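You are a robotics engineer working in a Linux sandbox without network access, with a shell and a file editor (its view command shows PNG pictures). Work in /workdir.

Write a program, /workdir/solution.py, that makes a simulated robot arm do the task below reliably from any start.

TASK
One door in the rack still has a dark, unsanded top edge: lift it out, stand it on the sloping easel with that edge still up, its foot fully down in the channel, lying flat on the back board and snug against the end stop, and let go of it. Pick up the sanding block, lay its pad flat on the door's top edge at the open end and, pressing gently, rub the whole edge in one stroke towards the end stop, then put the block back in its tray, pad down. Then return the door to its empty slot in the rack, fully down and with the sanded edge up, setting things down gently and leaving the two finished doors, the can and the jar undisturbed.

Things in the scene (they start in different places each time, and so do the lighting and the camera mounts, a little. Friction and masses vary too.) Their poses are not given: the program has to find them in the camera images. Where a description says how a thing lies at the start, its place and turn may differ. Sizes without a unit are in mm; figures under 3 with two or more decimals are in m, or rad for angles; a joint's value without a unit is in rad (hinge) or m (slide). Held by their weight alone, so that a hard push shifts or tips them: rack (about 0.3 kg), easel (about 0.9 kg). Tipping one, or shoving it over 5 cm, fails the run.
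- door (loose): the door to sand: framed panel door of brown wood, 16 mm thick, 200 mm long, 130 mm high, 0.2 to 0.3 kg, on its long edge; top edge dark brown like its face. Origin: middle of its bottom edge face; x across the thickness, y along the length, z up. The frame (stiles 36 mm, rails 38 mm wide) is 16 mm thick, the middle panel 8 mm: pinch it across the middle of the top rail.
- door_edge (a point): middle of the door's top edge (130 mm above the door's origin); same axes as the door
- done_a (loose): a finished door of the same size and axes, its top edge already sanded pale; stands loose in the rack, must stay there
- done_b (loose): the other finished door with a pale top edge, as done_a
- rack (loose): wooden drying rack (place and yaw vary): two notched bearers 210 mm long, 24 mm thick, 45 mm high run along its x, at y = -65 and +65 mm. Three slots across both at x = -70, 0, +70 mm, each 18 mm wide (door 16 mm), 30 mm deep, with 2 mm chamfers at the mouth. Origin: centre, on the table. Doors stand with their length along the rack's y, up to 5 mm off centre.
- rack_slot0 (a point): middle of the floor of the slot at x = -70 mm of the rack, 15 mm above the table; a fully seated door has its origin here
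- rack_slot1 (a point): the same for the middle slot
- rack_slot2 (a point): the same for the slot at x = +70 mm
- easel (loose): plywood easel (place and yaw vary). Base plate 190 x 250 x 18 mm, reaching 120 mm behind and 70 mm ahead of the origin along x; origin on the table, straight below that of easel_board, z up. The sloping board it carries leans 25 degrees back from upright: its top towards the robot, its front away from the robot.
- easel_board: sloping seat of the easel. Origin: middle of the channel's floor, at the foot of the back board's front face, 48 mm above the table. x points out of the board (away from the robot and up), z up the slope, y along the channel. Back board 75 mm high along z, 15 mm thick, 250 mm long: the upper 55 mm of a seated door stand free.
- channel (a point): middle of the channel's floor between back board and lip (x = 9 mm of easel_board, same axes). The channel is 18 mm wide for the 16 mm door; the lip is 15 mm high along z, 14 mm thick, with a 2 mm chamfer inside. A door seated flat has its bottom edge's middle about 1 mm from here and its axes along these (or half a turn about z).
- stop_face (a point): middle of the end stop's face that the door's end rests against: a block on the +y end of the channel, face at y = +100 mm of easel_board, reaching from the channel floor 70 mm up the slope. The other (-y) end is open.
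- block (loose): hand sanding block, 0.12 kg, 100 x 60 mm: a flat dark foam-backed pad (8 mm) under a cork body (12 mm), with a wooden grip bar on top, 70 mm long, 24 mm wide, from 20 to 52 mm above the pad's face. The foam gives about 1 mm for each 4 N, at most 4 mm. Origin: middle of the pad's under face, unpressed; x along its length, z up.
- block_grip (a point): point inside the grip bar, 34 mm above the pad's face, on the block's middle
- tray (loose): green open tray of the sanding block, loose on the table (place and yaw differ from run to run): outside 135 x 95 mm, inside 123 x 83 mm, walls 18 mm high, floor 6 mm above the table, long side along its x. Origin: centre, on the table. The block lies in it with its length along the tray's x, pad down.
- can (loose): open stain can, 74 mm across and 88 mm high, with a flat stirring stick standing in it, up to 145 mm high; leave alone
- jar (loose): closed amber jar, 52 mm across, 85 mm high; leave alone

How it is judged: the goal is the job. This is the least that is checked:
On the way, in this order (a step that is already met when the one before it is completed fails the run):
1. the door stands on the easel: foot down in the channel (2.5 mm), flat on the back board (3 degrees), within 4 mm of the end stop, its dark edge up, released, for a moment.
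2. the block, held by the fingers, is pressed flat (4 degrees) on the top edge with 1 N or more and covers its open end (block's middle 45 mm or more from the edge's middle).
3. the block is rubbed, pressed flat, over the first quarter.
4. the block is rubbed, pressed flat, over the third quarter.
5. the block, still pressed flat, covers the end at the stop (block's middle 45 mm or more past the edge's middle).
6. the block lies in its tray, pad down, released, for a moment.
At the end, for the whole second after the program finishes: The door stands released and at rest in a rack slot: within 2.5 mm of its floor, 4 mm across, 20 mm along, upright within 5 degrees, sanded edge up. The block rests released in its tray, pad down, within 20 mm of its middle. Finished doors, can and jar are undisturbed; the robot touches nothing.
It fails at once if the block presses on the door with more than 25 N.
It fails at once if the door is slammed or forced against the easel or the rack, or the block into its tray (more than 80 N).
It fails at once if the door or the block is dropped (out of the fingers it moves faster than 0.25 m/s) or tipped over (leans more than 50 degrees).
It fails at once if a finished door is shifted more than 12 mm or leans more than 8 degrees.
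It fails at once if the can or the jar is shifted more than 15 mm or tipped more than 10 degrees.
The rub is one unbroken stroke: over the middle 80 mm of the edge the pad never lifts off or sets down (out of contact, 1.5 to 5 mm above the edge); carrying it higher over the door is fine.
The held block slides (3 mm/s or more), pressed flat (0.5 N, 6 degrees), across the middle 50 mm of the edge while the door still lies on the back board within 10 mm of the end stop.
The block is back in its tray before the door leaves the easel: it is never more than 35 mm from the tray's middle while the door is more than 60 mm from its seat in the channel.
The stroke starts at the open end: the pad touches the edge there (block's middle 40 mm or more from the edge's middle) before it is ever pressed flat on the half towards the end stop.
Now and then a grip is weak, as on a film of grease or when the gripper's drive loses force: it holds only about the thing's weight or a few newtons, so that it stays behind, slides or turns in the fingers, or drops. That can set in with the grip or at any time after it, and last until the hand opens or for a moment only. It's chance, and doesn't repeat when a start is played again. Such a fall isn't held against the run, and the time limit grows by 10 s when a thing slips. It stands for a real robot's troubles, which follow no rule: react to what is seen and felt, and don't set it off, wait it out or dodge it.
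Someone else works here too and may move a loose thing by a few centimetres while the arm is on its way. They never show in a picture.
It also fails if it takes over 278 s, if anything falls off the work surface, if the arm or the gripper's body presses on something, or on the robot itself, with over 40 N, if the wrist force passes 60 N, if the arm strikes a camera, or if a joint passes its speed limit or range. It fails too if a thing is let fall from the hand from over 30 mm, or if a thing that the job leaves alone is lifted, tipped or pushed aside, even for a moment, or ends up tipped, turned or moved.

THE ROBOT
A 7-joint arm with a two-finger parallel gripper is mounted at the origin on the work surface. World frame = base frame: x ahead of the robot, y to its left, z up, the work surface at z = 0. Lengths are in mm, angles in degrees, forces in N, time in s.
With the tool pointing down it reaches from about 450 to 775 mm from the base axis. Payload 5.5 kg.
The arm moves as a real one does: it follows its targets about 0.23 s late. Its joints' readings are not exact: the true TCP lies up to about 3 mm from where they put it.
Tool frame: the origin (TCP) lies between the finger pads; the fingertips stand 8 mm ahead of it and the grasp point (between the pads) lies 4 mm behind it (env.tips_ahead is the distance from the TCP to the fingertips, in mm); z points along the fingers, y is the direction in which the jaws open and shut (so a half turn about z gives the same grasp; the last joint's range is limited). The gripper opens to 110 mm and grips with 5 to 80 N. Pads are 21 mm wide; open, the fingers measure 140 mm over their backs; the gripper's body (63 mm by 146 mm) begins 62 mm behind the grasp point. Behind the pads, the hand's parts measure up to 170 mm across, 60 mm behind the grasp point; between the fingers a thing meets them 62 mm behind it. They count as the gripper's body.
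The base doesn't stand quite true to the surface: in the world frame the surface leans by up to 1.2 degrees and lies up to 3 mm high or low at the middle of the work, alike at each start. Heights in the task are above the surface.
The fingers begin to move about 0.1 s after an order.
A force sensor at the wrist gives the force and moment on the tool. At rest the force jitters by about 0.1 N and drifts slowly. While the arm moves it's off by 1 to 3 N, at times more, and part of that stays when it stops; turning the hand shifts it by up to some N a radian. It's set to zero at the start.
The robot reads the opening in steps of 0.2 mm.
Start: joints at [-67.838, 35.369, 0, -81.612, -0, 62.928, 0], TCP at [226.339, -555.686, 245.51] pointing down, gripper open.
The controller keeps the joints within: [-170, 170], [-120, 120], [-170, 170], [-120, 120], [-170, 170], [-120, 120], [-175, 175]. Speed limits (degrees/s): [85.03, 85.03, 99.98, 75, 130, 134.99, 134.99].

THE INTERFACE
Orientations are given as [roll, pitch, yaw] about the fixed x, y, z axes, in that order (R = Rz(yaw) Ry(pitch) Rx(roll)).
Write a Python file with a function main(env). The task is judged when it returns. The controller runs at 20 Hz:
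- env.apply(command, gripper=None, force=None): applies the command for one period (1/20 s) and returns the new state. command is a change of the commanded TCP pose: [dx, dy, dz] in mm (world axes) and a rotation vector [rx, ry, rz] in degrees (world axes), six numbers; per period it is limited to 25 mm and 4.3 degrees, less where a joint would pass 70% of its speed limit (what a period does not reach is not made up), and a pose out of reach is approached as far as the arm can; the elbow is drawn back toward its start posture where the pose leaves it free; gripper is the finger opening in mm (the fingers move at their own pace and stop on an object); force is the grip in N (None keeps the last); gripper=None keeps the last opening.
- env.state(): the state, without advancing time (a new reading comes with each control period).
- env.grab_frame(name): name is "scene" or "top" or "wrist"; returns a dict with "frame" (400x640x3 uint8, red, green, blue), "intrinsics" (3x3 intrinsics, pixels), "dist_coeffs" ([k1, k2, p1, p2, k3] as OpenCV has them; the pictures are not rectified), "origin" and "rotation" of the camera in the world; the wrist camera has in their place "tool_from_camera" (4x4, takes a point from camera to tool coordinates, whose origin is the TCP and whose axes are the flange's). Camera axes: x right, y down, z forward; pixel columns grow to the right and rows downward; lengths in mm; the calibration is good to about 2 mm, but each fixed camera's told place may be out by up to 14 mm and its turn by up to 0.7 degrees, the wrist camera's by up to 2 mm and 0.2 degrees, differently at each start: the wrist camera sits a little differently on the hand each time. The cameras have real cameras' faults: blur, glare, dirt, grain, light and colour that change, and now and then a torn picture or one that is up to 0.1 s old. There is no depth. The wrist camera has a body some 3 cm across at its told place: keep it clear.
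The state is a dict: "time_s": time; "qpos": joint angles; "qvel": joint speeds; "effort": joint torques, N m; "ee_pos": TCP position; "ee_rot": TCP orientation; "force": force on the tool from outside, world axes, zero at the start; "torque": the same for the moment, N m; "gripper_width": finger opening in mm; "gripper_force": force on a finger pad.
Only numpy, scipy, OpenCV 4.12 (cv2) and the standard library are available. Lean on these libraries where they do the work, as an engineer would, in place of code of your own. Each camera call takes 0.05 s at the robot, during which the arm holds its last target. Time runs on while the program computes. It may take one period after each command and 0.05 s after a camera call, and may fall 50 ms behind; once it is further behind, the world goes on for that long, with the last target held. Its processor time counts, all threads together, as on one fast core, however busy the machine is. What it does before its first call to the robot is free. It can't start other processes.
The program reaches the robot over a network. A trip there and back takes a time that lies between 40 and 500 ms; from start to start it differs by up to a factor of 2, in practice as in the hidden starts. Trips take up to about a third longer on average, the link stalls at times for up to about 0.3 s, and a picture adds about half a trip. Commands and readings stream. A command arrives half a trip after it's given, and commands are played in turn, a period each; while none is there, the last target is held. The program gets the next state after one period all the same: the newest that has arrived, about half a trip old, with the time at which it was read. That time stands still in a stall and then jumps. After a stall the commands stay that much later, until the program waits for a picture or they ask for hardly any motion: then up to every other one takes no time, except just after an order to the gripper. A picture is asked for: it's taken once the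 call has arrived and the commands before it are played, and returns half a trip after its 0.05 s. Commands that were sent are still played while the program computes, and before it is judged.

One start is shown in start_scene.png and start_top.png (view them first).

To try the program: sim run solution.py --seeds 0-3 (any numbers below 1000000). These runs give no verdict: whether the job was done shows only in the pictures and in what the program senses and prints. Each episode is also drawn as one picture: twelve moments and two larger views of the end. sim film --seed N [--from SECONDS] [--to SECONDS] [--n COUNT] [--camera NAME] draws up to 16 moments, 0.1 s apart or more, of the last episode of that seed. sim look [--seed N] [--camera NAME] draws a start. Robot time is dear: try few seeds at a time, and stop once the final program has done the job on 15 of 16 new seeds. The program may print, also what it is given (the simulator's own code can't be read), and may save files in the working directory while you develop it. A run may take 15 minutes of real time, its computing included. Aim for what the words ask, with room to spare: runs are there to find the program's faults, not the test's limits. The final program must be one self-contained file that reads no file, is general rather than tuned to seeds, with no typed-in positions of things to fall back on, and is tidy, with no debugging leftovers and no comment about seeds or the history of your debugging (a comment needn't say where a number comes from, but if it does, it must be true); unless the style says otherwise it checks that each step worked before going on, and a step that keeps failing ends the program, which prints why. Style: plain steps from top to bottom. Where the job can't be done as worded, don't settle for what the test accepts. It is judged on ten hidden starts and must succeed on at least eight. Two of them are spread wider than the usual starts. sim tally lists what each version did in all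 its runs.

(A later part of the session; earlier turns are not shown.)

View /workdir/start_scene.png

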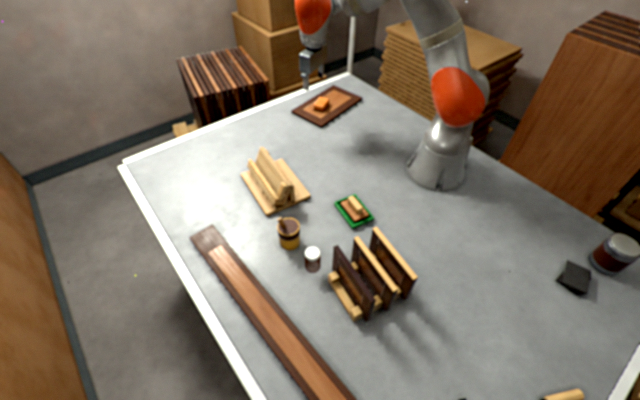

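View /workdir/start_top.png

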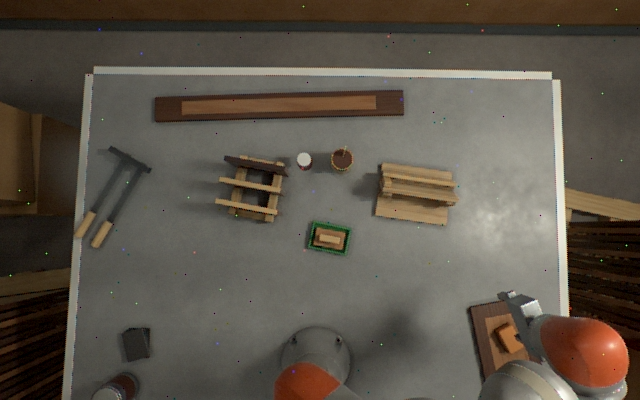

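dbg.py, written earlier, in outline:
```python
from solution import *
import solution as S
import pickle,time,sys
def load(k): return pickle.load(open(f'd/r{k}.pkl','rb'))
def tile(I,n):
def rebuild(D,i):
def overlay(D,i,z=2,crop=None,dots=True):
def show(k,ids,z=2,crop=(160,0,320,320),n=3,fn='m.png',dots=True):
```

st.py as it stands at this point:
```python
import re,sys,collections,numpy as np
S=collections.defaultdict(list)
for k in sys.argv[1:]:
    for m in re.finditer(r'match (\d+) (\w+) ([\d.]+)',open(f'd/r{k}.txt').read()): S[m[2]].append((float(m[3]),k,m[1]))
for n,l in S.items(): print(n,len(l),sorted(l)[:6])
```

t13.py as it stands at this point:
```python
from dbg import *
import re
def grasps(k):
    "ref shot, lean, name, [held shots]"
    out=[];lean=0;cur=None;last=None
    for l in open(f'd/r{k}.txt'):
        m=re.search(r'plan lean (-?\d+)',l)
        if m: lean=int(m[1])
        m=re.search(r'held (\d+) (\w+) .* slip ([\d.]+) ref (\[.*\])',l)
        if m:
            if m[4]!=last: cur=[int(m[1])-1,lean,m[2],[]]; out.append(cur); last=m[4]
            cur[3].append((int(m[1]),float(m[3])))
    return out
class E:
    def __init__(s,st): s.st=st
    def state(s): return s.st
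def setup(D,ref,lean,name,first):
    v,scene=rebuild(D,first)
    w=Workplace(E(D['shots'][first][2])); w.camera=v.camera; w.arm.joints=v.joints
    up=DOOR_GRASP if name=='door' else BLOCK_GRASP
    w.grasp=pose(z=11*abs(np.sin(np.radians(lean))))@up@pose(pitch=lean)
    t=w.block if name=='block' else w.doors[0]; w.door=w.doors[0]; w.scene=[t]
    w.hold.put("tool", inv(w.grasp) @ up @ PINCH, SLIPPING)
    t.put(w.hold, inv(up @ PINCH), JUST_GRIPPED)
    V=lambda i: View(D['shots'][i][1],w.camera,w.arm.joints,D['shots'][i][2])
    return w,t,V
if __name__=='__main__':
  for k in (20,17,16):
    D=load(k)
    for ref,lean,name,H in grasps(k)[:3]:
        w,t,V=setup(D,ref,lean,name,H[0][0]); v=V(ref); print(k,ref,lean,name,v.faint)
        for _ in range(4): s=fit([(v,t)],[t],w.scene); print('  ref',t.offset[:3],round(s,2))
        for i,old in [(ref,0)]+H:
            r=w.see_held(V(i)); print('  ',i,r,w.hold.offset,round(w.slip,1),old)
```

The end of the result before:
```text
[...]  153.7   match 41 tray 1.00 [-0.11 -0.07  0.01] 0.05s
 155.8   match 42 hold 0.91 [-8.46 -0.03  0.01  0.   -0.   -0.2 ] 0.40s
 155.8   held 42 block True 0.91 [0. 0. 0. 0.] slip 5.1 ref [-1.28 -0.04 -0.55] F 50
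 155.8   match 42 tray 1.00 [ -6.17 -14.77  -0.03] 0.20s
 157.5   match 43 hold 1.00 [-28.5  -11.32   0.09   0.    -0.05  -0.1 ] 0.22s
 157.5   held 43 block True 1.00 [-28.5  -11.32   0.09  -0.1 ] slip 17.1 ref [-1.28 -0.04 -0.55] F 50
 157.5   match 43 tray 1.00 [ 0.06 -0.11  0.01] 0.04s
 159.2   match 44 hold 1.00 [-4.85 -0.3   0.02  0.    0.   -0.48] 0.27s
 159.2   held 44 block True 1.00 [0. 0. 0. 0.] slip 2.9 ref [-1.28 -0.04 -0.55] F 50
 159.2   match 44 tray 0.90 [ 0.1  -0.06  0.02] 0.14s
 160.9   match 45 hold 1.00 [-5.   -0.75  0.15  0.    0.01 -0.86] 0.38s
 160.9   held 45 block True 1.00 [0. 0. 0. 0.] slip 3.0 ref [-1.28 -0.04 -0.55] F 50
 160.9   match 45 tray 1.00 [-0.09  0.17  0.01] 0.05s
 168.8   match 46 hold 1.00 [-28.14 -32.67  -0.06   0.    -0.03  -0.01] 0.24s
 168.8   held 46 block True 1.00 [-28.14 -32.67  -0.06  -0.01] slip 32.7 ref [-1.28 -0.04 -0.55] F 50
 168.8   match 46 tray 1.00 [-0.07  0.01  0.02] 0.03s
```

```bash
cd /workdir && python -c "
from dbg import *
show(22,[20,21,22,25,27,28,29,30,23],z=2,crop=(160,0,320,320))"
```

View /workdir/m.png

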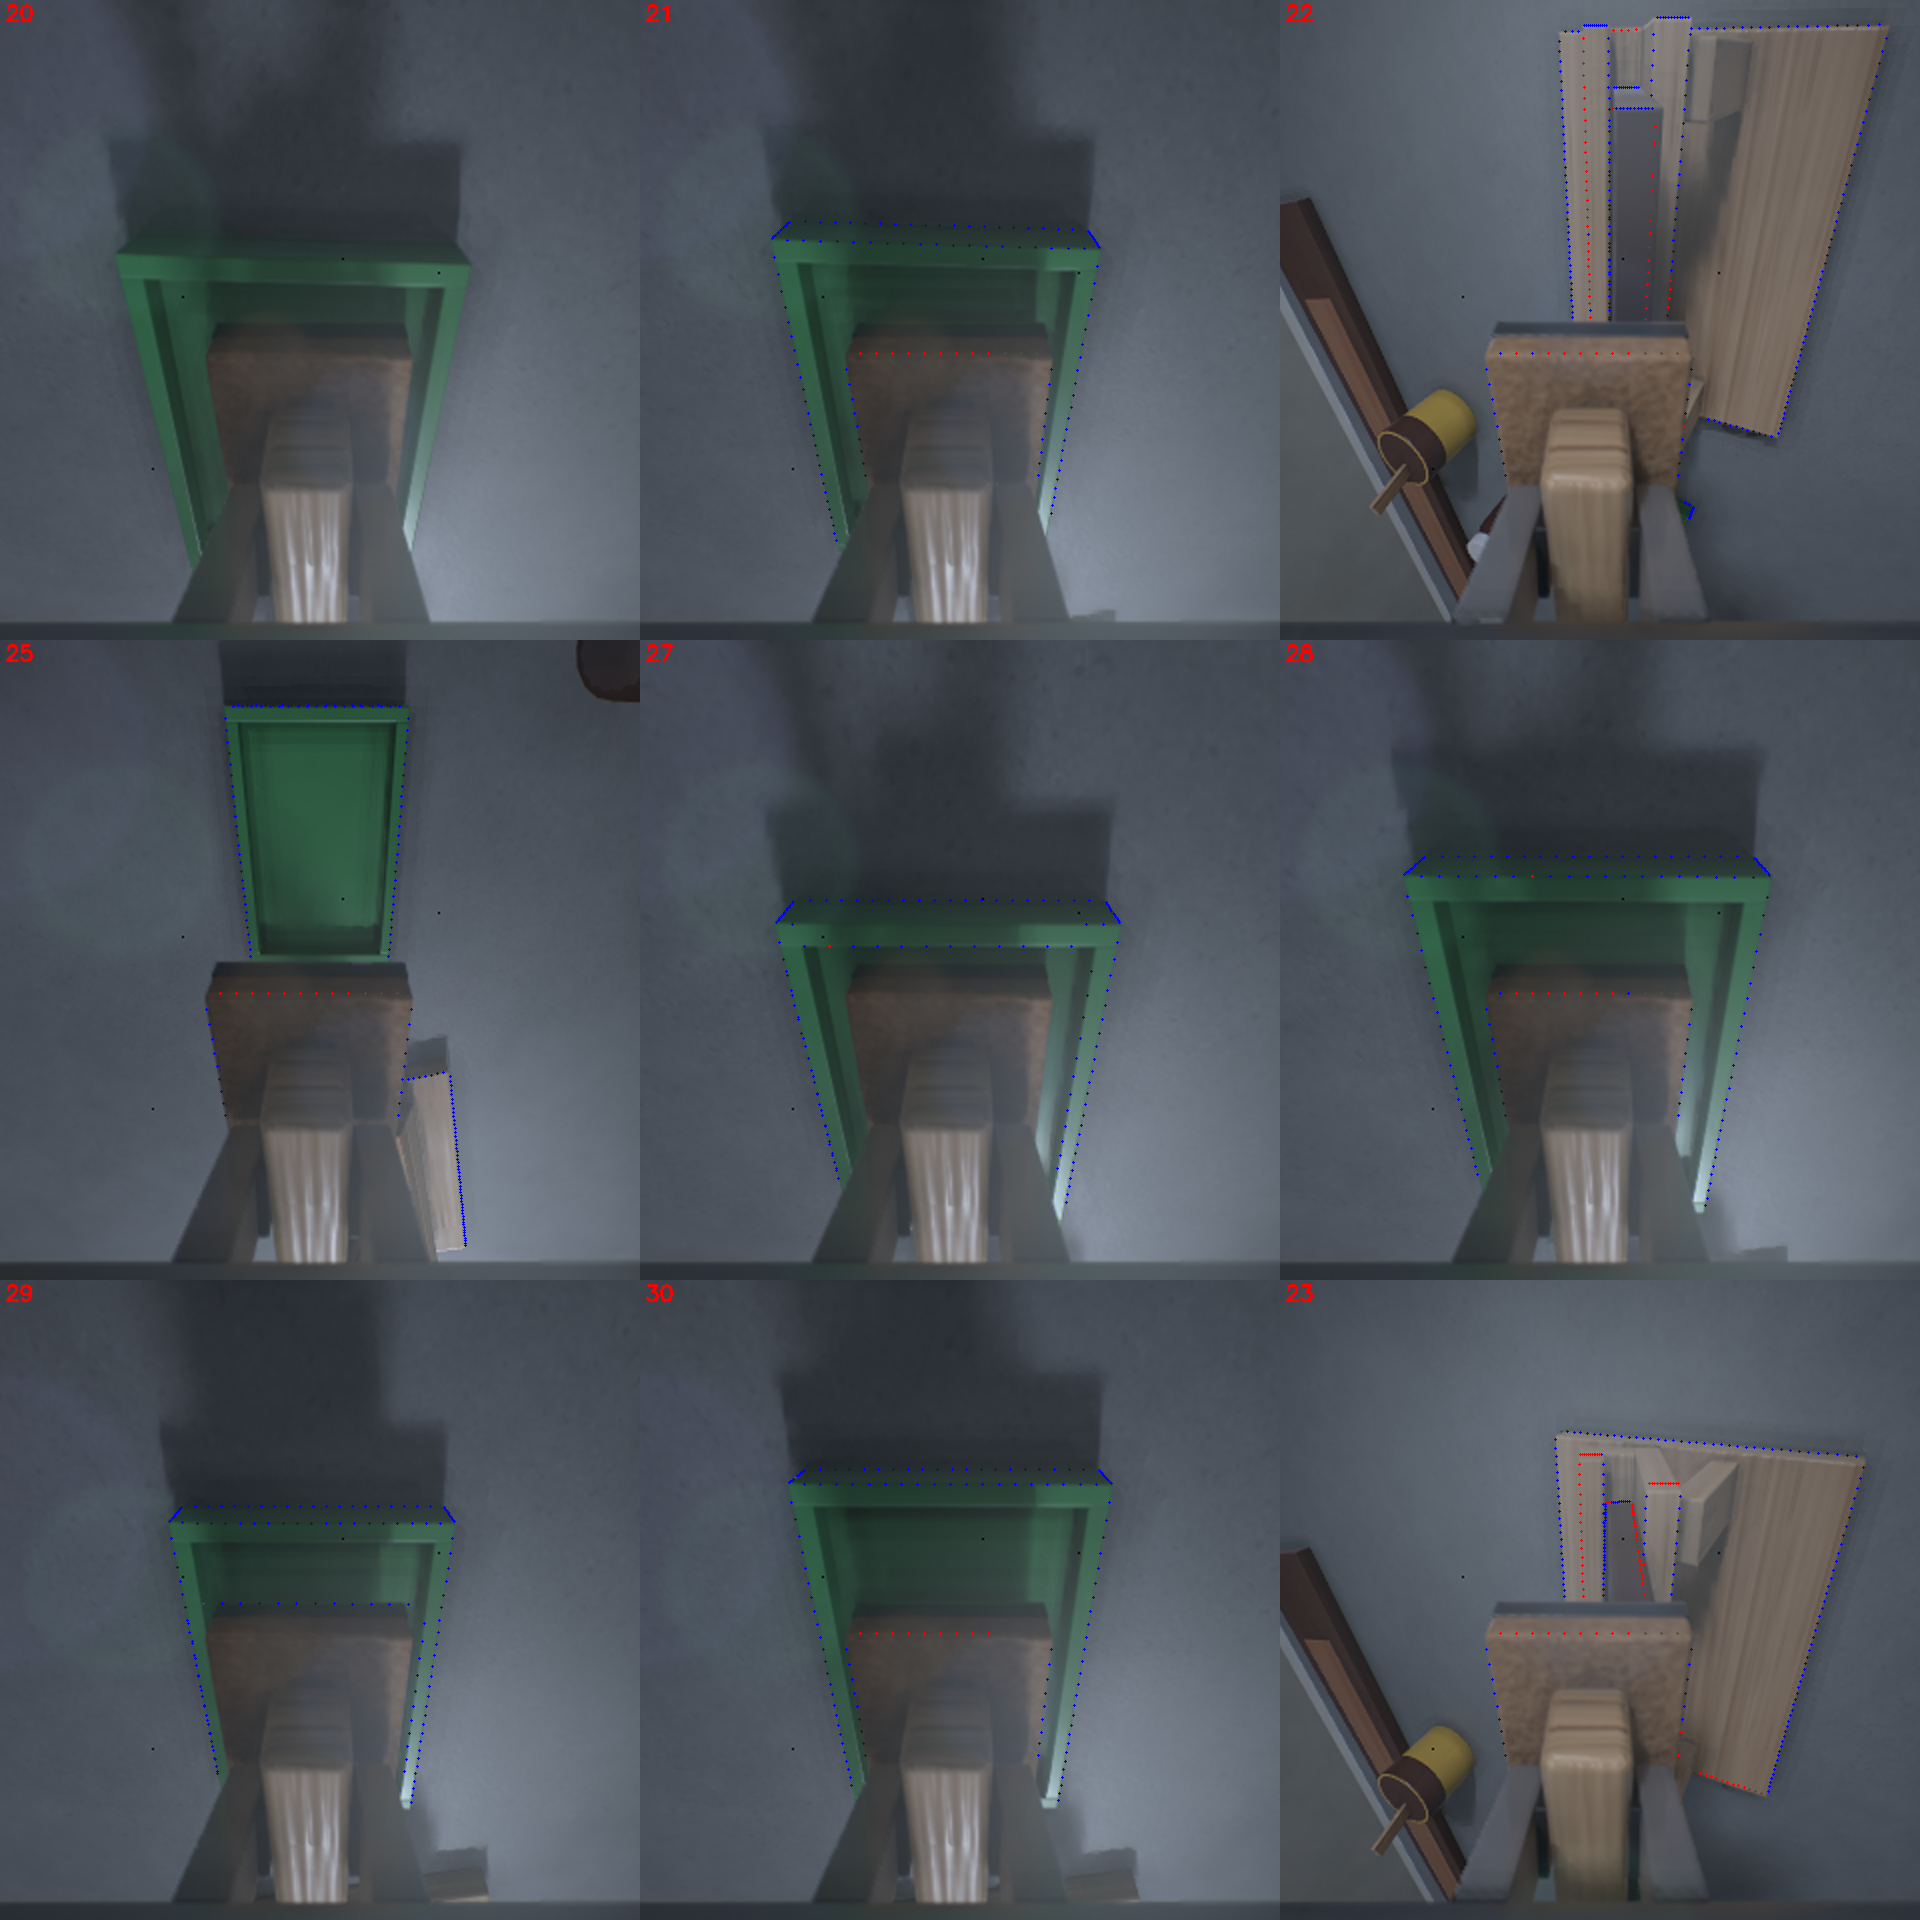

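```bash
cd /workdir && cat > t14.py <<'E'
from t13 import *
import os
def collect():
    G=[]
    for k in range(2,23):
        D=load(k); leans=[]
        txt=open(f'd/r{k}.txt').read().splitlines()
        plans=[(float(l.split()[0]),int(re.search(r'plan lean (-?\d+)',l)[1])) for l in txt if 'plan lean' in l]
        cur=None; tprev=0
        for i,(n,f,st) in enumerate(D['shots']):
            if n!='wrist' or not 21<st['gripper_width']<27: cur=None; continue
            t=st['time_s']
            opened=any(tprev<l[0]['time_s']<t and l[0]['gripper_width']>45 for l in D['log']); tprev=t
            if cur is None or opened:
                lean=([0]+[a for tt,a in plans if tt<t])[-1]
                sn=[s for s in D['snaps'] if s[0]>=i][0]; eye=sn[1]
                J=Joints(); eye,J.offset=eye if len(eye)==2 else (eye,np.array([0,.07,0,-.03,-.29,.05,-.04]))
                cam=inv(J.tool(D['shots'][sn[0]][2]))@eye
                cur=dict(k=k,lean=lean,cam=cam,J=J.offset,shots=[]); G.append(cur)
            cur['shots'].append((i,f,st))
    return G
if __name__=='__main__':
    G=collect(); pickle.dump(G,open('blk.pkl','wb'))
    for g in G: print(g['k'],g['lean'],[s[0] for s in g['shots']])
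    I=[cv2.resize(g['shots'][min(2,len(g['shots'])-1)][1]['frame'][110:310,240:400,::-1],None,fx=2,fy=2) for g in G if len(g['shots'])>2]
    cv2.imwrite('m.png',tile(I,6))
E
python t14.py
```

View /workdir/m.png

```text
2 0 [14, 15, 16, 17, 18]
3 0 [16, 17, 18, 19, 20, 21, 22]
4 0 [16, 17, 18, 19, 20, 21, 22]
5 0 [15, 16, 17, 18, 19]
5 0 [22, 23, 24, 25, 26, 27, 28]
6 0 [17, 18, 19, 20, 21, 22, 23]
7 0 [22, 23]
7 0 [26, 27, 28, 29, 30, 31, 32, 33, 34, 35, 36, 37]
8 0 [18, 19, 20, 21, 22, 23, 24]
9 0 [20, 21, 22, 23, 24, 25, 26]
10 0 [18, 19]
10 0 [22, 23, 24, 25, 26, 27, 28]
11 0 [20, 21, 22, 23, 24, 25, 26, 27, 28]
12 0 [19, 20, 21, 22, 23, 24, 25, 26]
13 0 [18, 19, 20, 21, 22, 23, 24, 25]
14 0 [20, 21]
14 0 [23, 24, 25, 26, 27, 28, 29, 30]
15 0 [19]
15 0 [21, 22, 23, 24, 25, 26, 27, 28, 29]
16 20 [21, 22]
16 20 [24, 25]
16 20 [27, 28]
16 20 [36, 37]
16 20 [39, 40]
17 20 [20, 21, 22, 23, 24, 25, 26, 27]
18 20 [20, 21, 22, 23, 24, 25, 26, 27]
19 12 [20, 21, 22, 23, 24, 25, 26, 27]
21 0 [23, 24, 25, 26, 27, 28, 29, 30]
22 20 [20, 21, 22, 23, 24, 25, 26, 27, 28, 29, 30, 31, 32, 33, 34, 35, 36, 37, 38, 39, 40, 41, 42, 43, 44, 45, 46]
```

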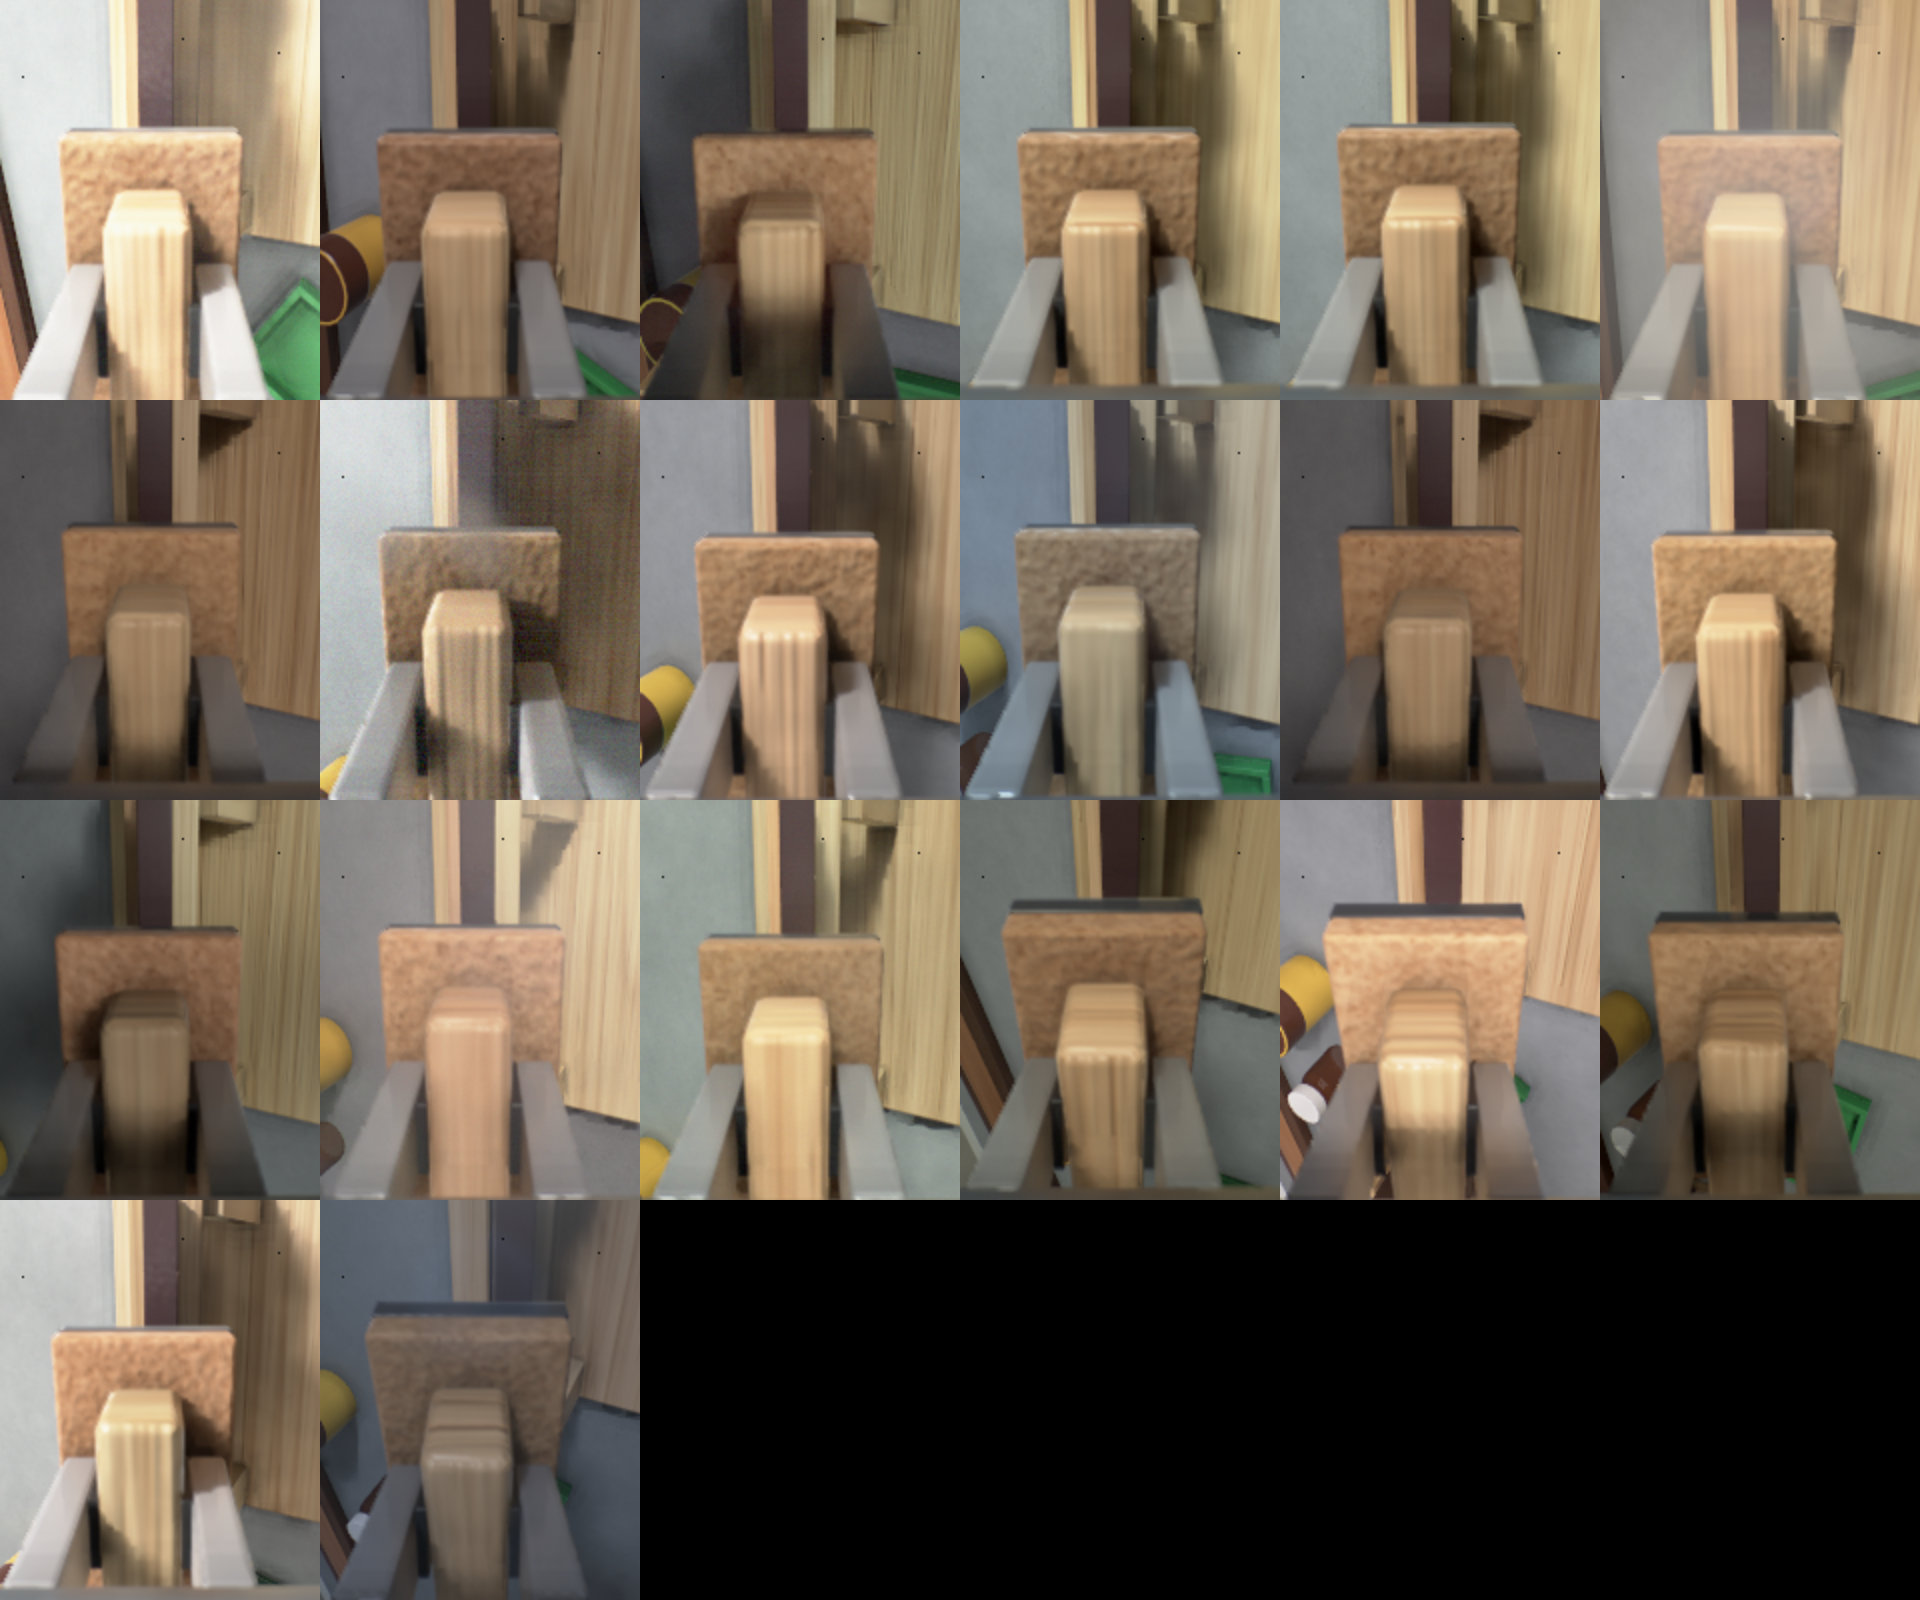

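```bash
cd /workdir && cat > t15.py <<'E'
from t13 import *
from multiprocessing import Pool
G=pickle.load(open('blk.pkl','rb'))
bar=lambda e=None:Box((-35, 35), (-12, 12), (20, 52), edges=e)
def models(n):
    if n=='old': return Thing('b',[Box((-49.7, 49.7), (-29.7, 29.7), (0, 19.7)),bar()],'world',pose(),FIXED)
    if n=='pad+cork': return Thing('b',[Box((-50,50),(-30,30),(0,8),edges='all'),Box((-49.7, 49.7), (-29.7, 29.7), (8, 19.7)),bar()],'world',pose(),FIXED)
    if n=='all': return Thing('b',[Box((-49.7, 49.7), (-29.7, 29.7), (0, 19.7),edges='all'),bar()],'world',pose(),FIXED)
    t=Thing('b',[Box((-49.8,49.8),(-29.8,29.8),(0,8),edges='all'),Box((-49.7, 49.7), (-29.7, 29.7), (8, 19.7)),bar()],'world',pose(),FIXED)
    s=t.samples
    endtop=(s[:,2]>19)&(abs(s[:,4])>.5)
    if n=='noend': t.samples=s[~endtop]
    if n=='mid': t.samples=s[((s[:,2]>19)&~endtop)|((abs(s[:,2]-8)<.1)&(abs(s[:,4])>.5))]
    if n=='two': t.samples=s[((s[:,2]>19)&~endtop)|((s[:,2]<9)&(abs(s[:,4])>.5))]
    return t
def run(a):
    n,g=a
    w=Workplace(E(g['shots'][0][2])); w.camera=Thing('c',[],'tool',g['cam'],FIXED); w.arm.joints.offset=g['J']
    up=BLOCK_GRASP; lean=g['lean']; w.grasp=pose(z=11*abs(np.sin(np.radians(lean))))@up@pose(pitch=lean)
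    t=w.block=models(n); w.scene=[t]
    w.hold.put("tool", inv(w.grasp) @ up @ PINCH, SLIPPING); t.put(w.hold, inv(up @ PINCH), JUST_GRIPPED)
    V=[View(f,w.camera,w.arm.joints,st) for i,f,st in g['shots']]
    fit([(V[0],t)],[t],w.scene); out=[]; ref=t.offset[:3].copy()
    for v in V:
        w.hold.put('tool',w.hold.rest,SLIPPING); s0=fit([(v,t)],[w.hold],w.scene)
        w.hold.put('tool',w.hold.rest,SLIPPING)
        ok=w.match(v,w.hold,grid(30,16,1)+(0,12),range(-14,15,2)); out.append(np.r_[w.hold.offset[[0,1,5]],ok,s0])
    return np.array(out),ref
if __name__=='__main__':
  with Pool(8) as P:
    for n in sys.argv[1:]:
        R=P.map(run,[(n,g) for g in G]); A=np.vstack([r[0] for r in R]); m=np.abs(A[:,:3])
        print(n,len(A),'unseen',(A[:,3]==0).sum(),'p50',np.median(m,0),'p90',np.percentile(m,90,0),'>3',(m.max(1)>3).sum(),'>5',(m.max(1)>5).sum(),'>8',(m.max(1)>8).sum(),'share p5,p20',np.percentile(A[:,4],[5,20]))
        for g,(r,ref) in zip(G,R):
            bad=[(s[0],*map(float,x.round(1))) for s,x in zip(g['shots'],r) if np.abs(x[:3]).max()>4 or not x[3]]
            if bad: print('   ',g['k'],ref,len(bad),bad[:4])
E
nproc; python t15.py old pad+cork all noend mid two
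```

```text
4
old 189 unseen 0 p50 [0.58 0.42 0.37] p90 [5.01 2.56 1.03] >3 52 >5 26 >8 11 share p5,p20 [0.71 0.83]
    7 [-1.13  0.3   0.66] 9 [(28, 1.4, 6.5, -0.3, 1.0, 1.0), (29, 1.5, 6.7, -0.2, 1.0, 1.0), (30, 1.0, 6.5, -0.9, 1.0, 1.0), (31, 1.1, 6.7, -0.5, 1.0, 1.0)]
    16 [-1.33 -0.07 -0.52] 2 [(21, -8.4, -0.2, -0.9, 1.0, 0.8), (22, -4.7, -0.2, -0.2, 1.0, 0.8)]
    16 [-1.37 -0.06 -0.57] 2 [(24, -8.8, -0.2, -0.7, 1.0, 0.8), (25, -5.1, -0.2, -0.2, 1.0, 0.8)]
    16 [-1.47  0.01 -0.52] 2 [(27, -8.8, -0.2, -0.6, 1.0, 0.8), (28, -5.0, -0.4, -0.5, 1.0, 0.9)]
    16 [-0.84 -0.1  -0.58] 2 [(36, -18.6, 0.0, 0.1, 1.0, 0.8), (37, -4.7, -0.7, -0.8, 1.0, 0.4)]
    16 [-1.1  -0.1  -0.58] 2 [(39, -9.2, -0.0, -0.3, 1.0, 0.8), (40, -5.5, -0.7, -0.8, 1.0, 0.7)]
    19 [-0.12  0.04  0.38] 1 [(26, -4.6, -1.8, 0.9, 1.0, 0.8)]
    22 [-1.28 -0.04 -0.55] 22 [(20, -8.6, -0.2, -0.9, 1.0, 0.8), (21, -4.8, -0.2, -0.3, 1.0, 0.8), (24, -4.8, 0.2, 0.3, 1.0, 0.8), (25, -9.0, -0.0, -0.8, 1.0, 0.8)]
pad+cork 189 unseen 0 p50 [1.94 2.47 9.49] p90 [ 5.44  5.28 10.8 ] >3 128 >5 115 >8 104 share p5,p20 [0.67 0.75]
    2 [0.64 0.37 0.11] 4 [(14, -1.8, -2.9, -5.4, 1.0, 0.9), (15, -4.1, -1.7, -10.3, 1.0, 0.8), (16, -4.2, -2.0, -10.2, 1.0, 0.9), (17, -3.4, -1.2, -6.1, 1.0, 0.9)]
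    3 [2.36 0.26 0.34] 7 [(16, -5.2, -4.6, -9.4, 1.0, 0.9), (17, -5.2, -4.3, -9.3, 1.0, 0.9), (18, -4.6, -4.2, -10.4, 1.0, 1.0), (19, -4.2, -3.0, -10.5, 1.0, 1.0)]
    4 [ 2.06 -0.11 -0.02] 7 [(16, -3.0, -2.6, -5.5, 1.0, 0.9), (17, -5.9, -4.7, -10.5, 1.0, 0.7), (18, -3.6, -3.1, -8.5, 1.0, 0.9), (19, -4.3, -5.4, -10.9, 1.0, 0.9)]
    5 [ 1.72  0.3  -0.3 ] 5 [(15, -5.4, -5.4, -10.0, 1.0, 0.7), (16, -5.5, -5.4, -10.0, 1.0, 0.7), (17, -4.0, -2.9, -10.4, 1.0, 1.0), (18, -5.4, -4.3, -9.9, 1.0, 0.7)]
    5 [0.29 0.2  0.16] 6 [(23, -5.1, -4.9, -9.4, 1.0, 0.9), (24, -3.6, -2.1, -9.9, 1.0, 1.0), (25, -3.5, -2.0, -10.0, 1.0, 1.0), (26, -3.8, -3.3, -10.0, 1.0, 1.0)]
    6 [ 1.57  0.1  -0.13] 7 [(17, -5.2, -5.0, -11.3, 1.0, 0.9), (18, -5.1, -5.7, -10.9, 1.0, 1.0), (19, -5.0, -5.9, -10.7, 1.0, 0.9), (20, -4.6, -4.0, -10.9, 1.0, 0.9)]
    7 [ 2.17  0.47 -0.2 ] 1 [(23, -5.5, -5.4, -10.0, 1.0, 0.7)]
    7 [2.08 0.38 0.14] 12 [(26, -5.3, -4.8, -9.7, 1.0, 0.9), (27, -5.7, -5.4, -10.2, 1.0, 1.0), (28, -3.9, 1.7, -9.8, 1.0, 1.0), (29, -3.9, 1.7, -9.8, 1.0, 1.0)]
    8 [1.44 0.07 0.13] 7 [(18, -4.3, -4.2, -10.1, 1.0, 1.0), (19, -4.3, -4.3, -9.7, 1.0, 1.0), (20, -4.0, -1.4, -10.2, 1.0, 0.9), (21, -4.3, -3.1, -10.4, 1.0, 0.9)]
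    9 [-1.17  0.08  0.81] 7 [(20, -1.9, -4.8, -10.6, 1.0, 0.7), (21, 0.2, -3.4, -6.5, 1.0, 0.6), (22, -0.3, -2.5, -11.0, 1.0, 0.8), (23, -0.5, -3.7, -11.1, 1.0, 0.8)]
    10 [ 0.22 -0.1  -0.52] 1 [(19, -4.9, -2.5, -9.2, 1.0, 0.8)]
    10 [-0.11 -0.09 -0.45] 4 [(24, -4.2, -4.7, -9.9, 1.0, 1.0), (25, -3.8, -2.4, -10.0, 1.0, 1.0), (26, -3.8, -2.5, -10.0, 1.0, 0.9), (27, -5.2, -4.2, -9.3, 1.0, 0.8)]
    11 [ 2.03  0.46 -0.03] 7 [(21, -5.4, -5.3, -9.9, 1.0, 0.6), (22, -3.9, -3.4, -10.3, 1.0, 0.9), (23, -4.0, -3.6, -10.3, 1.0, 0.9), (24, -4.0, -3.6, -10.3, 1.0, 1.0)]
    12 [-0.76  0.06  0.86] 7 [(20, -2.2, -5.2, -10.8, 1.0, 0.7), (21, -1.8, -2.9, -10.9, 1.0, 0.8), (22, -1.8, -3.2, -10.9, 1.0, 0.9), (23, -1.9, -3.6, -10.9, 1.0, 0.9)]
    13 [-1.03 -0.05  1.29] 8 [(18, -2.2, -5.4, -10.3, 1.0, 0.6), (19, -2.1, -4.4, -10.2, 1.0, 1.0), (20, -1.3, -3.4, -9.4, 1.0, 0.7), (21, -1.6, -4.0, -10.1, 1.0, 0.8)]
    14 [ 0.48 -0.05 -0.3 ] 6 [(24, -5.5, -5.7, -9.6, 1.0, 0.8), (25, -4.4, -5.0, -10.1, 1.0, 1.0), (26, -4.3, -4.6, -10.1, 1.0, 1.0), (27, -4.4, -5.1, -10.1, 1.0, 1.0)]
    15 [-0.13 -0.09  0.34] 1 [(19, -4.8, -4.6, -9.8, 1.0, 1.0)]
    15 [-0.26 -0.03  0.45] 9 [(21, -2.2, -5.0, -10.6, 1.0, 1.0), (22, -2.2, -5.2, -10.7, 1.0, 1.0), (23, -2.2, -5.3, -11.0, 1.0, 1.0), (24, -0.9, -2.7, -5.9, 1.0, 1.0)]
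    18 [1.35 0.07 0.08] 3 [(20, -1.8, -1.9, -4.1, 1.0, 1.0), (21, -1.9, -2.4, -4.6, 1.0, 1.0), (27, -2.1, -2.9, -5.1, 1.0, 1.0)]
    19 [ 1.58  0.04 -0.66] 1 [(21, -10.6, -10.4, -20.6, 1.0, 0.3)]
    21 [-1.53  0.05  1.04] 8 [(23, -1.1, -5.4, -10.2, 1.0, 0.7), (24, -1.6, -5.7, -10.9, 1.0, 0.7), (25, -0.6, -2.4, -10.5, 1.0, 0.8), (26, -0.6, -2.4, -10.6, 1.0, 0.8)]
    22 [ 0.08 -0.07 -0.3 ] 1 [(23, 1.6, 3.4, 4.4, 1.0, 0.9)]
all 189 unseen 0 p50 [1.41 1.66 5.75] p90 [5.07 4.43 9.78] >3 119 >5 101 >8 95 share p5,p20 [0.53 0.67]
    2 [1.09 0.23 0.46] 4 [(14, -3.2, -4.4, -9.8, 1.0, 0.9), (15, -3.1, 1.3, -4.7, 1.0, 0.9), (17, -5.5, -1.7, -8.8, 1.0, 0.6), (18, -1.9, -2.1, -4.3, 1.0, 0.9)]
    3 [2.24 0.17 0.66] 7 [(16, -5.1, -4.1, -9.0, 1.0, 0.8), (17, -5.1, -3.9, -9.0, 1.0, 0.8), (18, -4.2, -3.5, -9.5, 1.0, 1.0), (19, -3.9, -2.6, -9.5, 1.0, 1.0)]
    4 [ 1.71 -0.19  0.26] 5 [(16, -5.1, -3.8, -9.5, 1.0, 0.8), (17, -5.1, -4.0, -9.3, 1.0, 0.8), (18, -3.7, -3.9, -10.0, 1.0, 0.7), (19, -3.7, -4.4, -10.0, 1.0, 0.8)]
    5 [1.61 0.19 0.38] 1 [(17, -3.5, -1.7, -9.5, 1.0, 1.0)]
    5 [0.29 0.18 0.23] 6 [(23, -4.8, -4.4, -8.4, 1.0, 0.9), (24, -3.3, -1.6, -8.9, 1.0, 1.0), (25, -3.3, -1.6, -9.0, 1.0, 1.0), (26, -3.5, -2.6, -9.0, 1.0, 1.0)]
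    6 [-1.11 -0.    0.28] 7 [(17, -2.1, -4.9, -9.9, 1.0, 0.5), (18, -2.1, -5.4, -9.8, 1.0, 0.8), (19, -2.1, -5.7, -9.8, 1.0, 0.8), (20, -1.7, -3.9, -9.8, 1.0, 0.9)]
    7 [2.11 0.37 0.12] 1 [(23, -5.1, -4.5, -8.8, 1.0, 0.9)]
    7 [1.98 0.28 0.51] 12 [(26, -4.9, -4.1, -8.8, 1.0, 0.9), (27, -5.0, -4.4, -8.8, 1.0, 0.7), (28, -3.5, 2.5, -8.9, 1.0, 1.0), (29, -3.5, 2.7, -9.0, 1.0, 1.0)]
    8 [-0.83  0.08  0.24] 7 [(18, -13.4, -1.0, -4.3, 1.0, 0.5), (19, -14.0, -1.1, -4.3, 1.0, 0.4), (20, -0.4, 0.1, -4.2, 1.0, 0.8), (21, -0.5, -0.7, -4.2, 1.0, 0.8)]
    9 [0.41 0.12 0.55] 7 [(20, -1.1, -2.9, -5.8, 1.0, 1.0), (21, -1.1, -2.9, -5.4, 1.0, 1.0), (22, -1.7, -2.1, -10.0, 1.0, 0.8), (23, -1.9, -3.3, -10.0, 1.0, 0.8)]
    10 [ 0.73 -0.22  0.11] 1 [(19, -5.2, -1.5, -8.5, 1.0, 0.9)]
    10 [ 0.16 -0.17 -0.07] 3 [(24, -4.2, -4.1, -8.9, 1.0, 1.0), (25, -3.7, -1.2, -9.0, 1.0, 0.9), (26, -3.8, -1.5, -9.0, 1.0, 1.0)]
    11 [2.2  0.35 0.28] 7 [(22, -1.1, -0.8, -4.7, 1.0, 0.8), (23, -3.8, -2.8, -9.3, 1.0, 0.8), (24, -3.9, -2.9, -9.3, 1.0, 1.0), (25, -3.9, -3.1, -9.3, 1.0, 1.0)]
    12 [-0.86  0.04  1.03] 8 [(19, -1.9, -4.4, -9.8, 1.0, 0.8), (20, -1.9, -4.6, -9.7, 1.0, 0.5), (21, -1.4, -2.3, -9.8, 1.0, 0.8), (22, -1.4, -2.7, -9.8, 1.0, 0.8)]
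    13 [-1.12 -0.07  1.29] 8 [(18, -1.9, -5.0, -9.3, 1.0, 0.7), (19, -1.8, -4.2, -9.2, 1.0, 0.7), (20, -1.2, -3.1, -9.1, 1.0, 1.0), (21, -1.2, -3.4, -8.9, 1.0, 0.8)]
    14 [ 0.27 -0.05 -0.17] 2 [(20, -5.0, -4.3, -8.6, 1.0, 0.9), (21, -5.0, -5.0, -8.5, 1.0, 0.8)]
    14 [ 0.33 -0.1  -0.16] 6 [(23, -5.0, -4.4, -8.6, 1.0, 0.9), (24, -5.2, -5.2, -8.7, 1.0, 0.8), (25, -4.0, -4.4, -9.2, 1.0, 1.0), (26, -4.0, -4.1, -9.4, 1.0, 1.0)]
    15 [ 2.8  -0.08  0.94] 9 [(21, -4.9, -3.6, -9.7, 1.0, 0.9), (22, -4.9, -3.7, -9.8, 1.0, 0.8), (23, -4.8, -3.5, -10.1, 1.0, 0.8), (24, -4.8, -3.4, -10.1, 1.0, 0.8)]
    18 [ 0.86  0.   -0.11] 1 [(27, -1.4, -2.3, -4.1, 1.0, 1.0)]
    19 [1.1  0.06 0.13] 1 [(21, -1.2, -4.5, -5.1, 1.0, 1.0)]
    21 [-0.72  0.04  1.23] 8 [(23, -1.7, -4.7, -9.4, 1.0, 0.5), (24, -1.8, -4.4, -9.4, 1.0, 1.0), (25, -1.1, -1.6, -9.4, 1.0, 0.8), (26, -1.1, -1.7, -9.4, 1.0, 0.8)]
    22 [-0.25 -0.05 -0.5 ] 2 [(22, 1.1, 2.2, 4.4, 1.0, 0.9), (23, 1.9, 4.0, 4.8, 1.0, 1.0)]
noend 189 unseen 0 p50 [3.07 2.27 7.37] p90 [4.54 3.94 8.62] >3 127 >5 121 >8 50 share p5,p20 [0.76 0.94]
    2 [1.75 0.23 0.7 ] 4 [(15, -4.0, 0.2, -8.0, 1.0, 1.0), (16, -4.1, -0.4, -8.0, 1.0, 1.0), (17, -5.4, -1.0, -7.6, 1.0, 0.7), (18, -4.5, -3.2, -7.7, 1.0, 1.0)]
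    3 [2.16 0.24 0.67] 7 [(16, -3.3, -3.0, -6.2, 1.0, 1.0), (17, -3.2, -2.8, -6.1, 1.0, 1.0), (18, -3.2, -3.5, -8.0, 1.0, 1.0), (19, -3.2, -2.3, -8.7, 1.0, 1.0)]
    4 [ 1.99 -0.14  0.16] 6 [(16, -4.3, -3.2, -7.6, 1.0, 1.0), (17, -4.7, -3.6, -8.1, 1.0, 1.0), (19, -3.0, -4.0, -8.6, 1.0, 0.9), (20, -3.0, -3.8, -8.5, 1.0, 0.8)]
    5 [1.77 0.19 0.53] 5 [(15, -4.4, -3.6, -7.8, 1.0, 1.0), (16, -4.5, -3.7, -7.9, 1.0, 1.0), (17, -2.8, -1.0, -8.3, 1.0, 1.0), (18, -4.4, -2.6, -7.8, 1.0, 0.9)]
    5 [0.38 0.18 0.3 ] 7 [(22, -4.0, -3.6, -7.2, 1.0, 1.0), (23, -4.1, -3.8, -7.2, 1.0, 1.0), (24, -2.6, -1.0, -7.8, 1.0, 1.0), (25, -2.7, -1.1, -8.1, 1.0, 1.0)]
    6 [ 2.29 -0.01  0.35] 7 [(17, -4.6, -3.4, -8.6, 1.0, 1.0), (18, -4.9, -4.5, -9.2, 1.0, 1.0), (19, -4.7, -4.4, -8.7, 1.0, 1.0), (20, -4.2, -2.3, -8.7, 1.0, 1.0)]
    7 [2.22 0.39 0.25] 2 [(22, -4.7, -3.9, -8.1, 1.0, 1.0), (23, -4.5, -3.9, -7.8, 1.0, 1.0)]
    7 [1.99 0.31 0.58] 12 [(26, -4.1, -3.4, -7.6, 1.0, 1.0), (27, -4.2, -3.5, -7.5, 1.0, 1.0), (28, -2.6, 3.2, -7.4, 1.0, 1.0), (29, -2.6, 3.2, -7.5, 1.0, 1.0)]
    8 [1.89 0.06 0.05] 6 [(18, -3.1, -2.9, -6.7, 1.0, 1.0), (19, -3.5, -3.4, -7.3, 1.0, 1.0), (20, -3.4, -0.8, -8.0, 1.0, 0.8), (21, -3.5, -2.5, -7.6, 1.0, 0.9)]
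    9 [2.58 0.11 0.77] 4 [(22, -3.2, -1.5, -9.1, 1.0, 1.0), (23, -3.3, -2.5, -9.1, 1.0, 0.9), (24, -3.3, -2.3, -9.0, 1.0, 0.9), (26, -5.1, -4.2, -8.7, 1.0, 0.9)]
    10 [ 0.52 -0.21  0.14] 2 [(18, -3.8, -3.4, -7.5, 1.0, 1.0), (19, -3.9, -0.7, -6.6, 1.0, 1.0)]
    10 [ 0.19 -0.19  0.14] 7 [(22, -3.6, -3.2, -6.7, 1.0, 1.0), (23, -3.6, -3.7, -7.0, 1.0, 1.0), (24, -3.4, -3.3, -7.7, 1.0, 1.0), (25, -3.1, -0.7, -8.1, 1.0, 1.0)]
    11 [2.24 0.39 0.38] 9 [(20, -4.6, -3.8, -8.1, 1.0, 1.0), (21, -4.6, -3.9, -7.9, 1.0, 1.0), (22, -3.3, -2.3, -8.5, 1.0, 1.0), (23, -3.6, -2.6, -9.0, 1.0, 1.0)]
    12 [-0.93  0.08  0.86] 8 [(19, -3.1, -2.7, -5.6, 1.0, 1.0), (20, -1.1, -4.3, -8.7, 1.0, 0.5), (21, -0.5, -1.6, -8.6, 1.0, 0.8), (22, -0.6, -2.0, -8.8, 1.0, 0.8)]
    13 [1.15 0.08 0.47] 7 [(18, -3.8, -5.3, -8.6, 1.0, 1.0), (19, -3.3, -4.0, -7.8, 1.0, 1.0), (20, -2.0, -2.9, -6.5, 1.0, 1.0), (21, -2.7, -3.5, -7.6, 1.0, 0.9)]
    14 [ 0.36 -0.06 -0.06] 2 [(20, -4.4, -3.7, -7.5, 1.0, 1.0), (21, -4.3, -4.4, -7.5, 1.0, 1.0)]
    14 [ 0.41 -0.1   0.  ] 7 [(23, -3.9, -3.3, -6.8, 1.0, 1.0), (24, -3.9, -4.1, -6.8, 1.0, 1.0), (25, -3.5, -4.0, -8.4, 1.0, 1.0), (26, -3.6, -3.7, -8.6, 1.0, 1.0)]
    15 [-0.5  -0.1   0.31] 1 [(19, -3.4, -3.7, -7.5, 1.0, 1.0)]
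    15 [ 2.54 -0.01  0.4 ] 9 [(21, -3.8, -3.8, -8.1, 1.0, 1.0), (22, -3.7, -3.7, -8.2, 1.0, 1.0), (23, -4.1, -4.1, -9.1, 1.0, 1.0), (24, -4.3, -3.8, -9.7, 1.0, 1.0)]
    19 [ 1.22  0.09 -0.4 ] 1 [(21, -6.7, -6.6, -16.3, 1.0, 0.7)]
    21 [-2.08  0.12  0.83] 8 [(23, 0.4, -4.8, -8.1, 1.0, 0.9), (24, 0.1, -4.8, -8.3, 1.0, 0.9), (25, 0.9, -1.5, -8.5, 1.0, 0.7), (26, 1.0, -1.5, -8.4, 1.0, 0.8)]
    22 [-0.4  -0.03  0.05] 1 [(23, 1.6, 3.3, 5.0, 1.0, 1.0)]
mid 189 unseen 0 p50 [0.25 0.41 0.29] p90 [1.36 2.4  0.9 ] >3 10 >5 5 >8 0 share p5,p20 [0.92 1.  ]
    7 [0.83 0.31 0.71] 5 [(28, 1.5, 6.7, 0.1, 1.0, 1.0), (29, 1.5, 6.8, -0.0, 1.0, 1.0), (30, 0.8, 6.4, -1.0, 1.0, 1.0), (31, 0.7, 6.4, -1.3, 1.0, 1.0)]
two 189 unseen 0 p50 [1.94 2.33 7.08] p90 [3.52 3.87 8.54] >3 122 >5 116 >8 47 share p5,p20 [0.75 0.92]
    2 [0.56 0.32 0.44] 3 [(14, -2.4, -2.9, -6.3, 1.0, 0.8), (15, -2.9, -0.2, -8.1, 1.0, 1.0), (17, -4.3, -1.4, -7.6, 1.0, 0.9)]
    3 [1.46 0.19 0.85] 6 [(16, -2.6, -3.0, -6.2, 1.0, 1.0), (17, -2.6, -2.7, -6.1, 1.0, 1.0), (19, -2.3, -2.1, -8.4, 1.0, 0.9), (20, -2.4, -3.5, -7.9, 1.0, 1.0)]
    4 [ 0.94 -0.12  0.13] 6 [(16, -3.2, -3.3, -7.5, 1.0, 1.0), (17, -3.6, -3.7, -8.0, 1.0, 1.0), (19, -2.0, -4.2, -8.7, 1.0, 0.8), (20, -1.9, -3.9, -8.4, 1.0, 0.7)]
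    5 [0.63 0.12 0.78] 5 [(15, -3.1, -3.5, -7.7, 1.0, 1.0), (16, -3.1, -3.5, -7.6, 1.0, 1.0), (17, -1.6, -0.9, -8.2, 1.0, 0.9), (18, -3.0, -2.5, -7.3, 1.0, 0.9)]
    5 [-0.7   0.11  0.66] 7 [(22, -2.9, -3.4, -7.1, 1.0, 1.0), (23, -3.0, -3.6, -7.1, 1.0, 1.0), (24, -1.5, -0.9, -7.6, 1.0, 0.9), (25, -1.4, -0.8, -7.6, 1.0, 0.9)]
    6 [1.14 0.04 0.18] 6 [(17, -3.5, -3.9, -8.7, 1.0, 1.0), (18, -3.7, -4.8, -8.9, 1.0, 1.0), (19, -3.3, -4.5, -8.1, 1.0, 1.0), (20, -3.1, -2.7, -8.7, 1.0, 0.9)]
    7 [0.96 0.35 0.64] 2 [(22, -2.9, -3.3, -7.4, 1.0, 1.0), (23, -3.0, -3.5, -7.4, 1.0, 1.0)]
    7 [0.96 0.3  0.69] 12 [(26, -3.0, -3.4, -7.4, 1.0, 1.0), (27, -3.1, -3.5, -7.4, 1.0, 1.0), (28, -1.6, 2.9, -7.5, 1.0, 1.0), (29, 2.4, 8.5, 3.2, 1.0, 0.8)]
    8 [1.32 0.07 0.19] 4 [(18, -2.6, -2.8, -6.7, 1.0, 1.0), (19, -2.9, -3.3, -7.2, 1.0, 1.0), (20, -2.7, -0.6, -7.8, 1.0, 0.8), (21, -2.7, -2.2, -7.5, 1.0, 0.8)]
    9 [1.28 0.11 0.67] 7 [(20, -3.5, -3.6, -8.6, 1.0, 1.0), (21, -3.6, -3.9, -8.4, 1.0, 1.0), (22, -1.8, -1.8, -8.9, 1.0, 0.9), (23, -2.0, -2.8, -9.0, 1.0, 0.9)]
    10 [-0.11 -0.2   0.11] 2 [(18, -3.2, -3.5, -7.5, 1.0, 1.0), (19, -3.3, -0.9, -6.8, 1.0, 1.0)]
    10 [-0.44 -0.19  0.11] 6 [(22, -3.0, -3.4, -6.7, 1.0, 1.0), (23, -2.7, -3.5, -6.7, 1.0, 0.9), (24, -3.0, -3.5, -8.1, 1.0, 1.0), (26, -2.6, -1.0, -8.2, 1.0, 1.0)]
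    11 [1.05 0.33 0.71] 9 [(20, -3.4, -3.8, -8.3, 1.0, 1.0), (21, -3.2, -3.6, -7.7, 1.0, 1.0), (22, -2.0, -2.2, -8.6, 1.0, 1.0), (23, -1.8, -2.0, -8.1, 1.0, 0.9)]
    12 [-0.94  0.07  1.01] 8 [(19, -3.2, -2.6, -5.8, 1.0, 1.0), (20, -1.0, -4.2, -8.7, 1.0, 0.0), (21, -0.5, -1.5, -8.6, 1.0, 0.9), (22, -0.6, -1.9, -8.8, 1.0, 0.8)]
    13 [-0.53 -0.05  1.23] 7 [(18, -1.7, -4.5, -8.2, 1.0, 0.7), (19, -1.6, -3.5, -8.1, 1.0, 1.0), (20, -0.2, -2.1, -6.3, 1.0, 0.8), (22, 0.5, -1.3, -4.6, 1.0, 0.8)]
    14 [-0.82 -0.09  0.23] 2 [(20, -2.9, -3.3, -6.9, 1.0, 1.0), (21, -3.1, -4.2, -7.5, 1.0, 1.0)]
    14 [-0.5  -0.13  0.14] 7 [(23, -3.0, -3.3, -6.7, 1.0, 1.0), (24, -3.4, -4.4, -7.4, 1.0, 1.0), (25, -2.4, -3.9, -8.0, 1.0, 0.8), (26, -2.6, -3.8, -8.4, 1.0, 0.8)]
    15 [-0.64 -0.11  0.36] 1 [(19, -3.1, -3.6, -7.2, 1.0, 1.0)]
    15 [ 2.03 -0.03  0.57] 7 [(21, -3.1, -3.5, -8.0, 1.0, 1.0), (22, -3.2, -3.6, -8.2, 1.0, 1.0), (23, -3.3, -3.9, -8.6, 1.0, 1.0), (26, -3.0, -3.5, -8.5, 1.0, 1.0)]
    17 [0.76 0.12 0.51] 1 [(25, 1.2, 2.9, 4.2, 1.0, 1.0)]
    19 [0.87 0.05 0.38] 1 [(21, -7.4, -6.9, -18.0, 1.0, 0.6)]
    21 [1.73 0.04 1.09] 8 [(23, -3.3, -4.1, -8.1, 1.0, 1.0), (24, -3.9, -4.2, -8.8, 1.0, 1.0), (25, -2.7, -0.6, -8.1, 1.0, 1.0), (26, -2.8, -0.9, -8.3, 1.0, 1.0)]
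    22 [ 0.08 -0.05 -0.54] 1 [(23, 1.8, 4.0, 5.2, 1.0, 1.0)]
```

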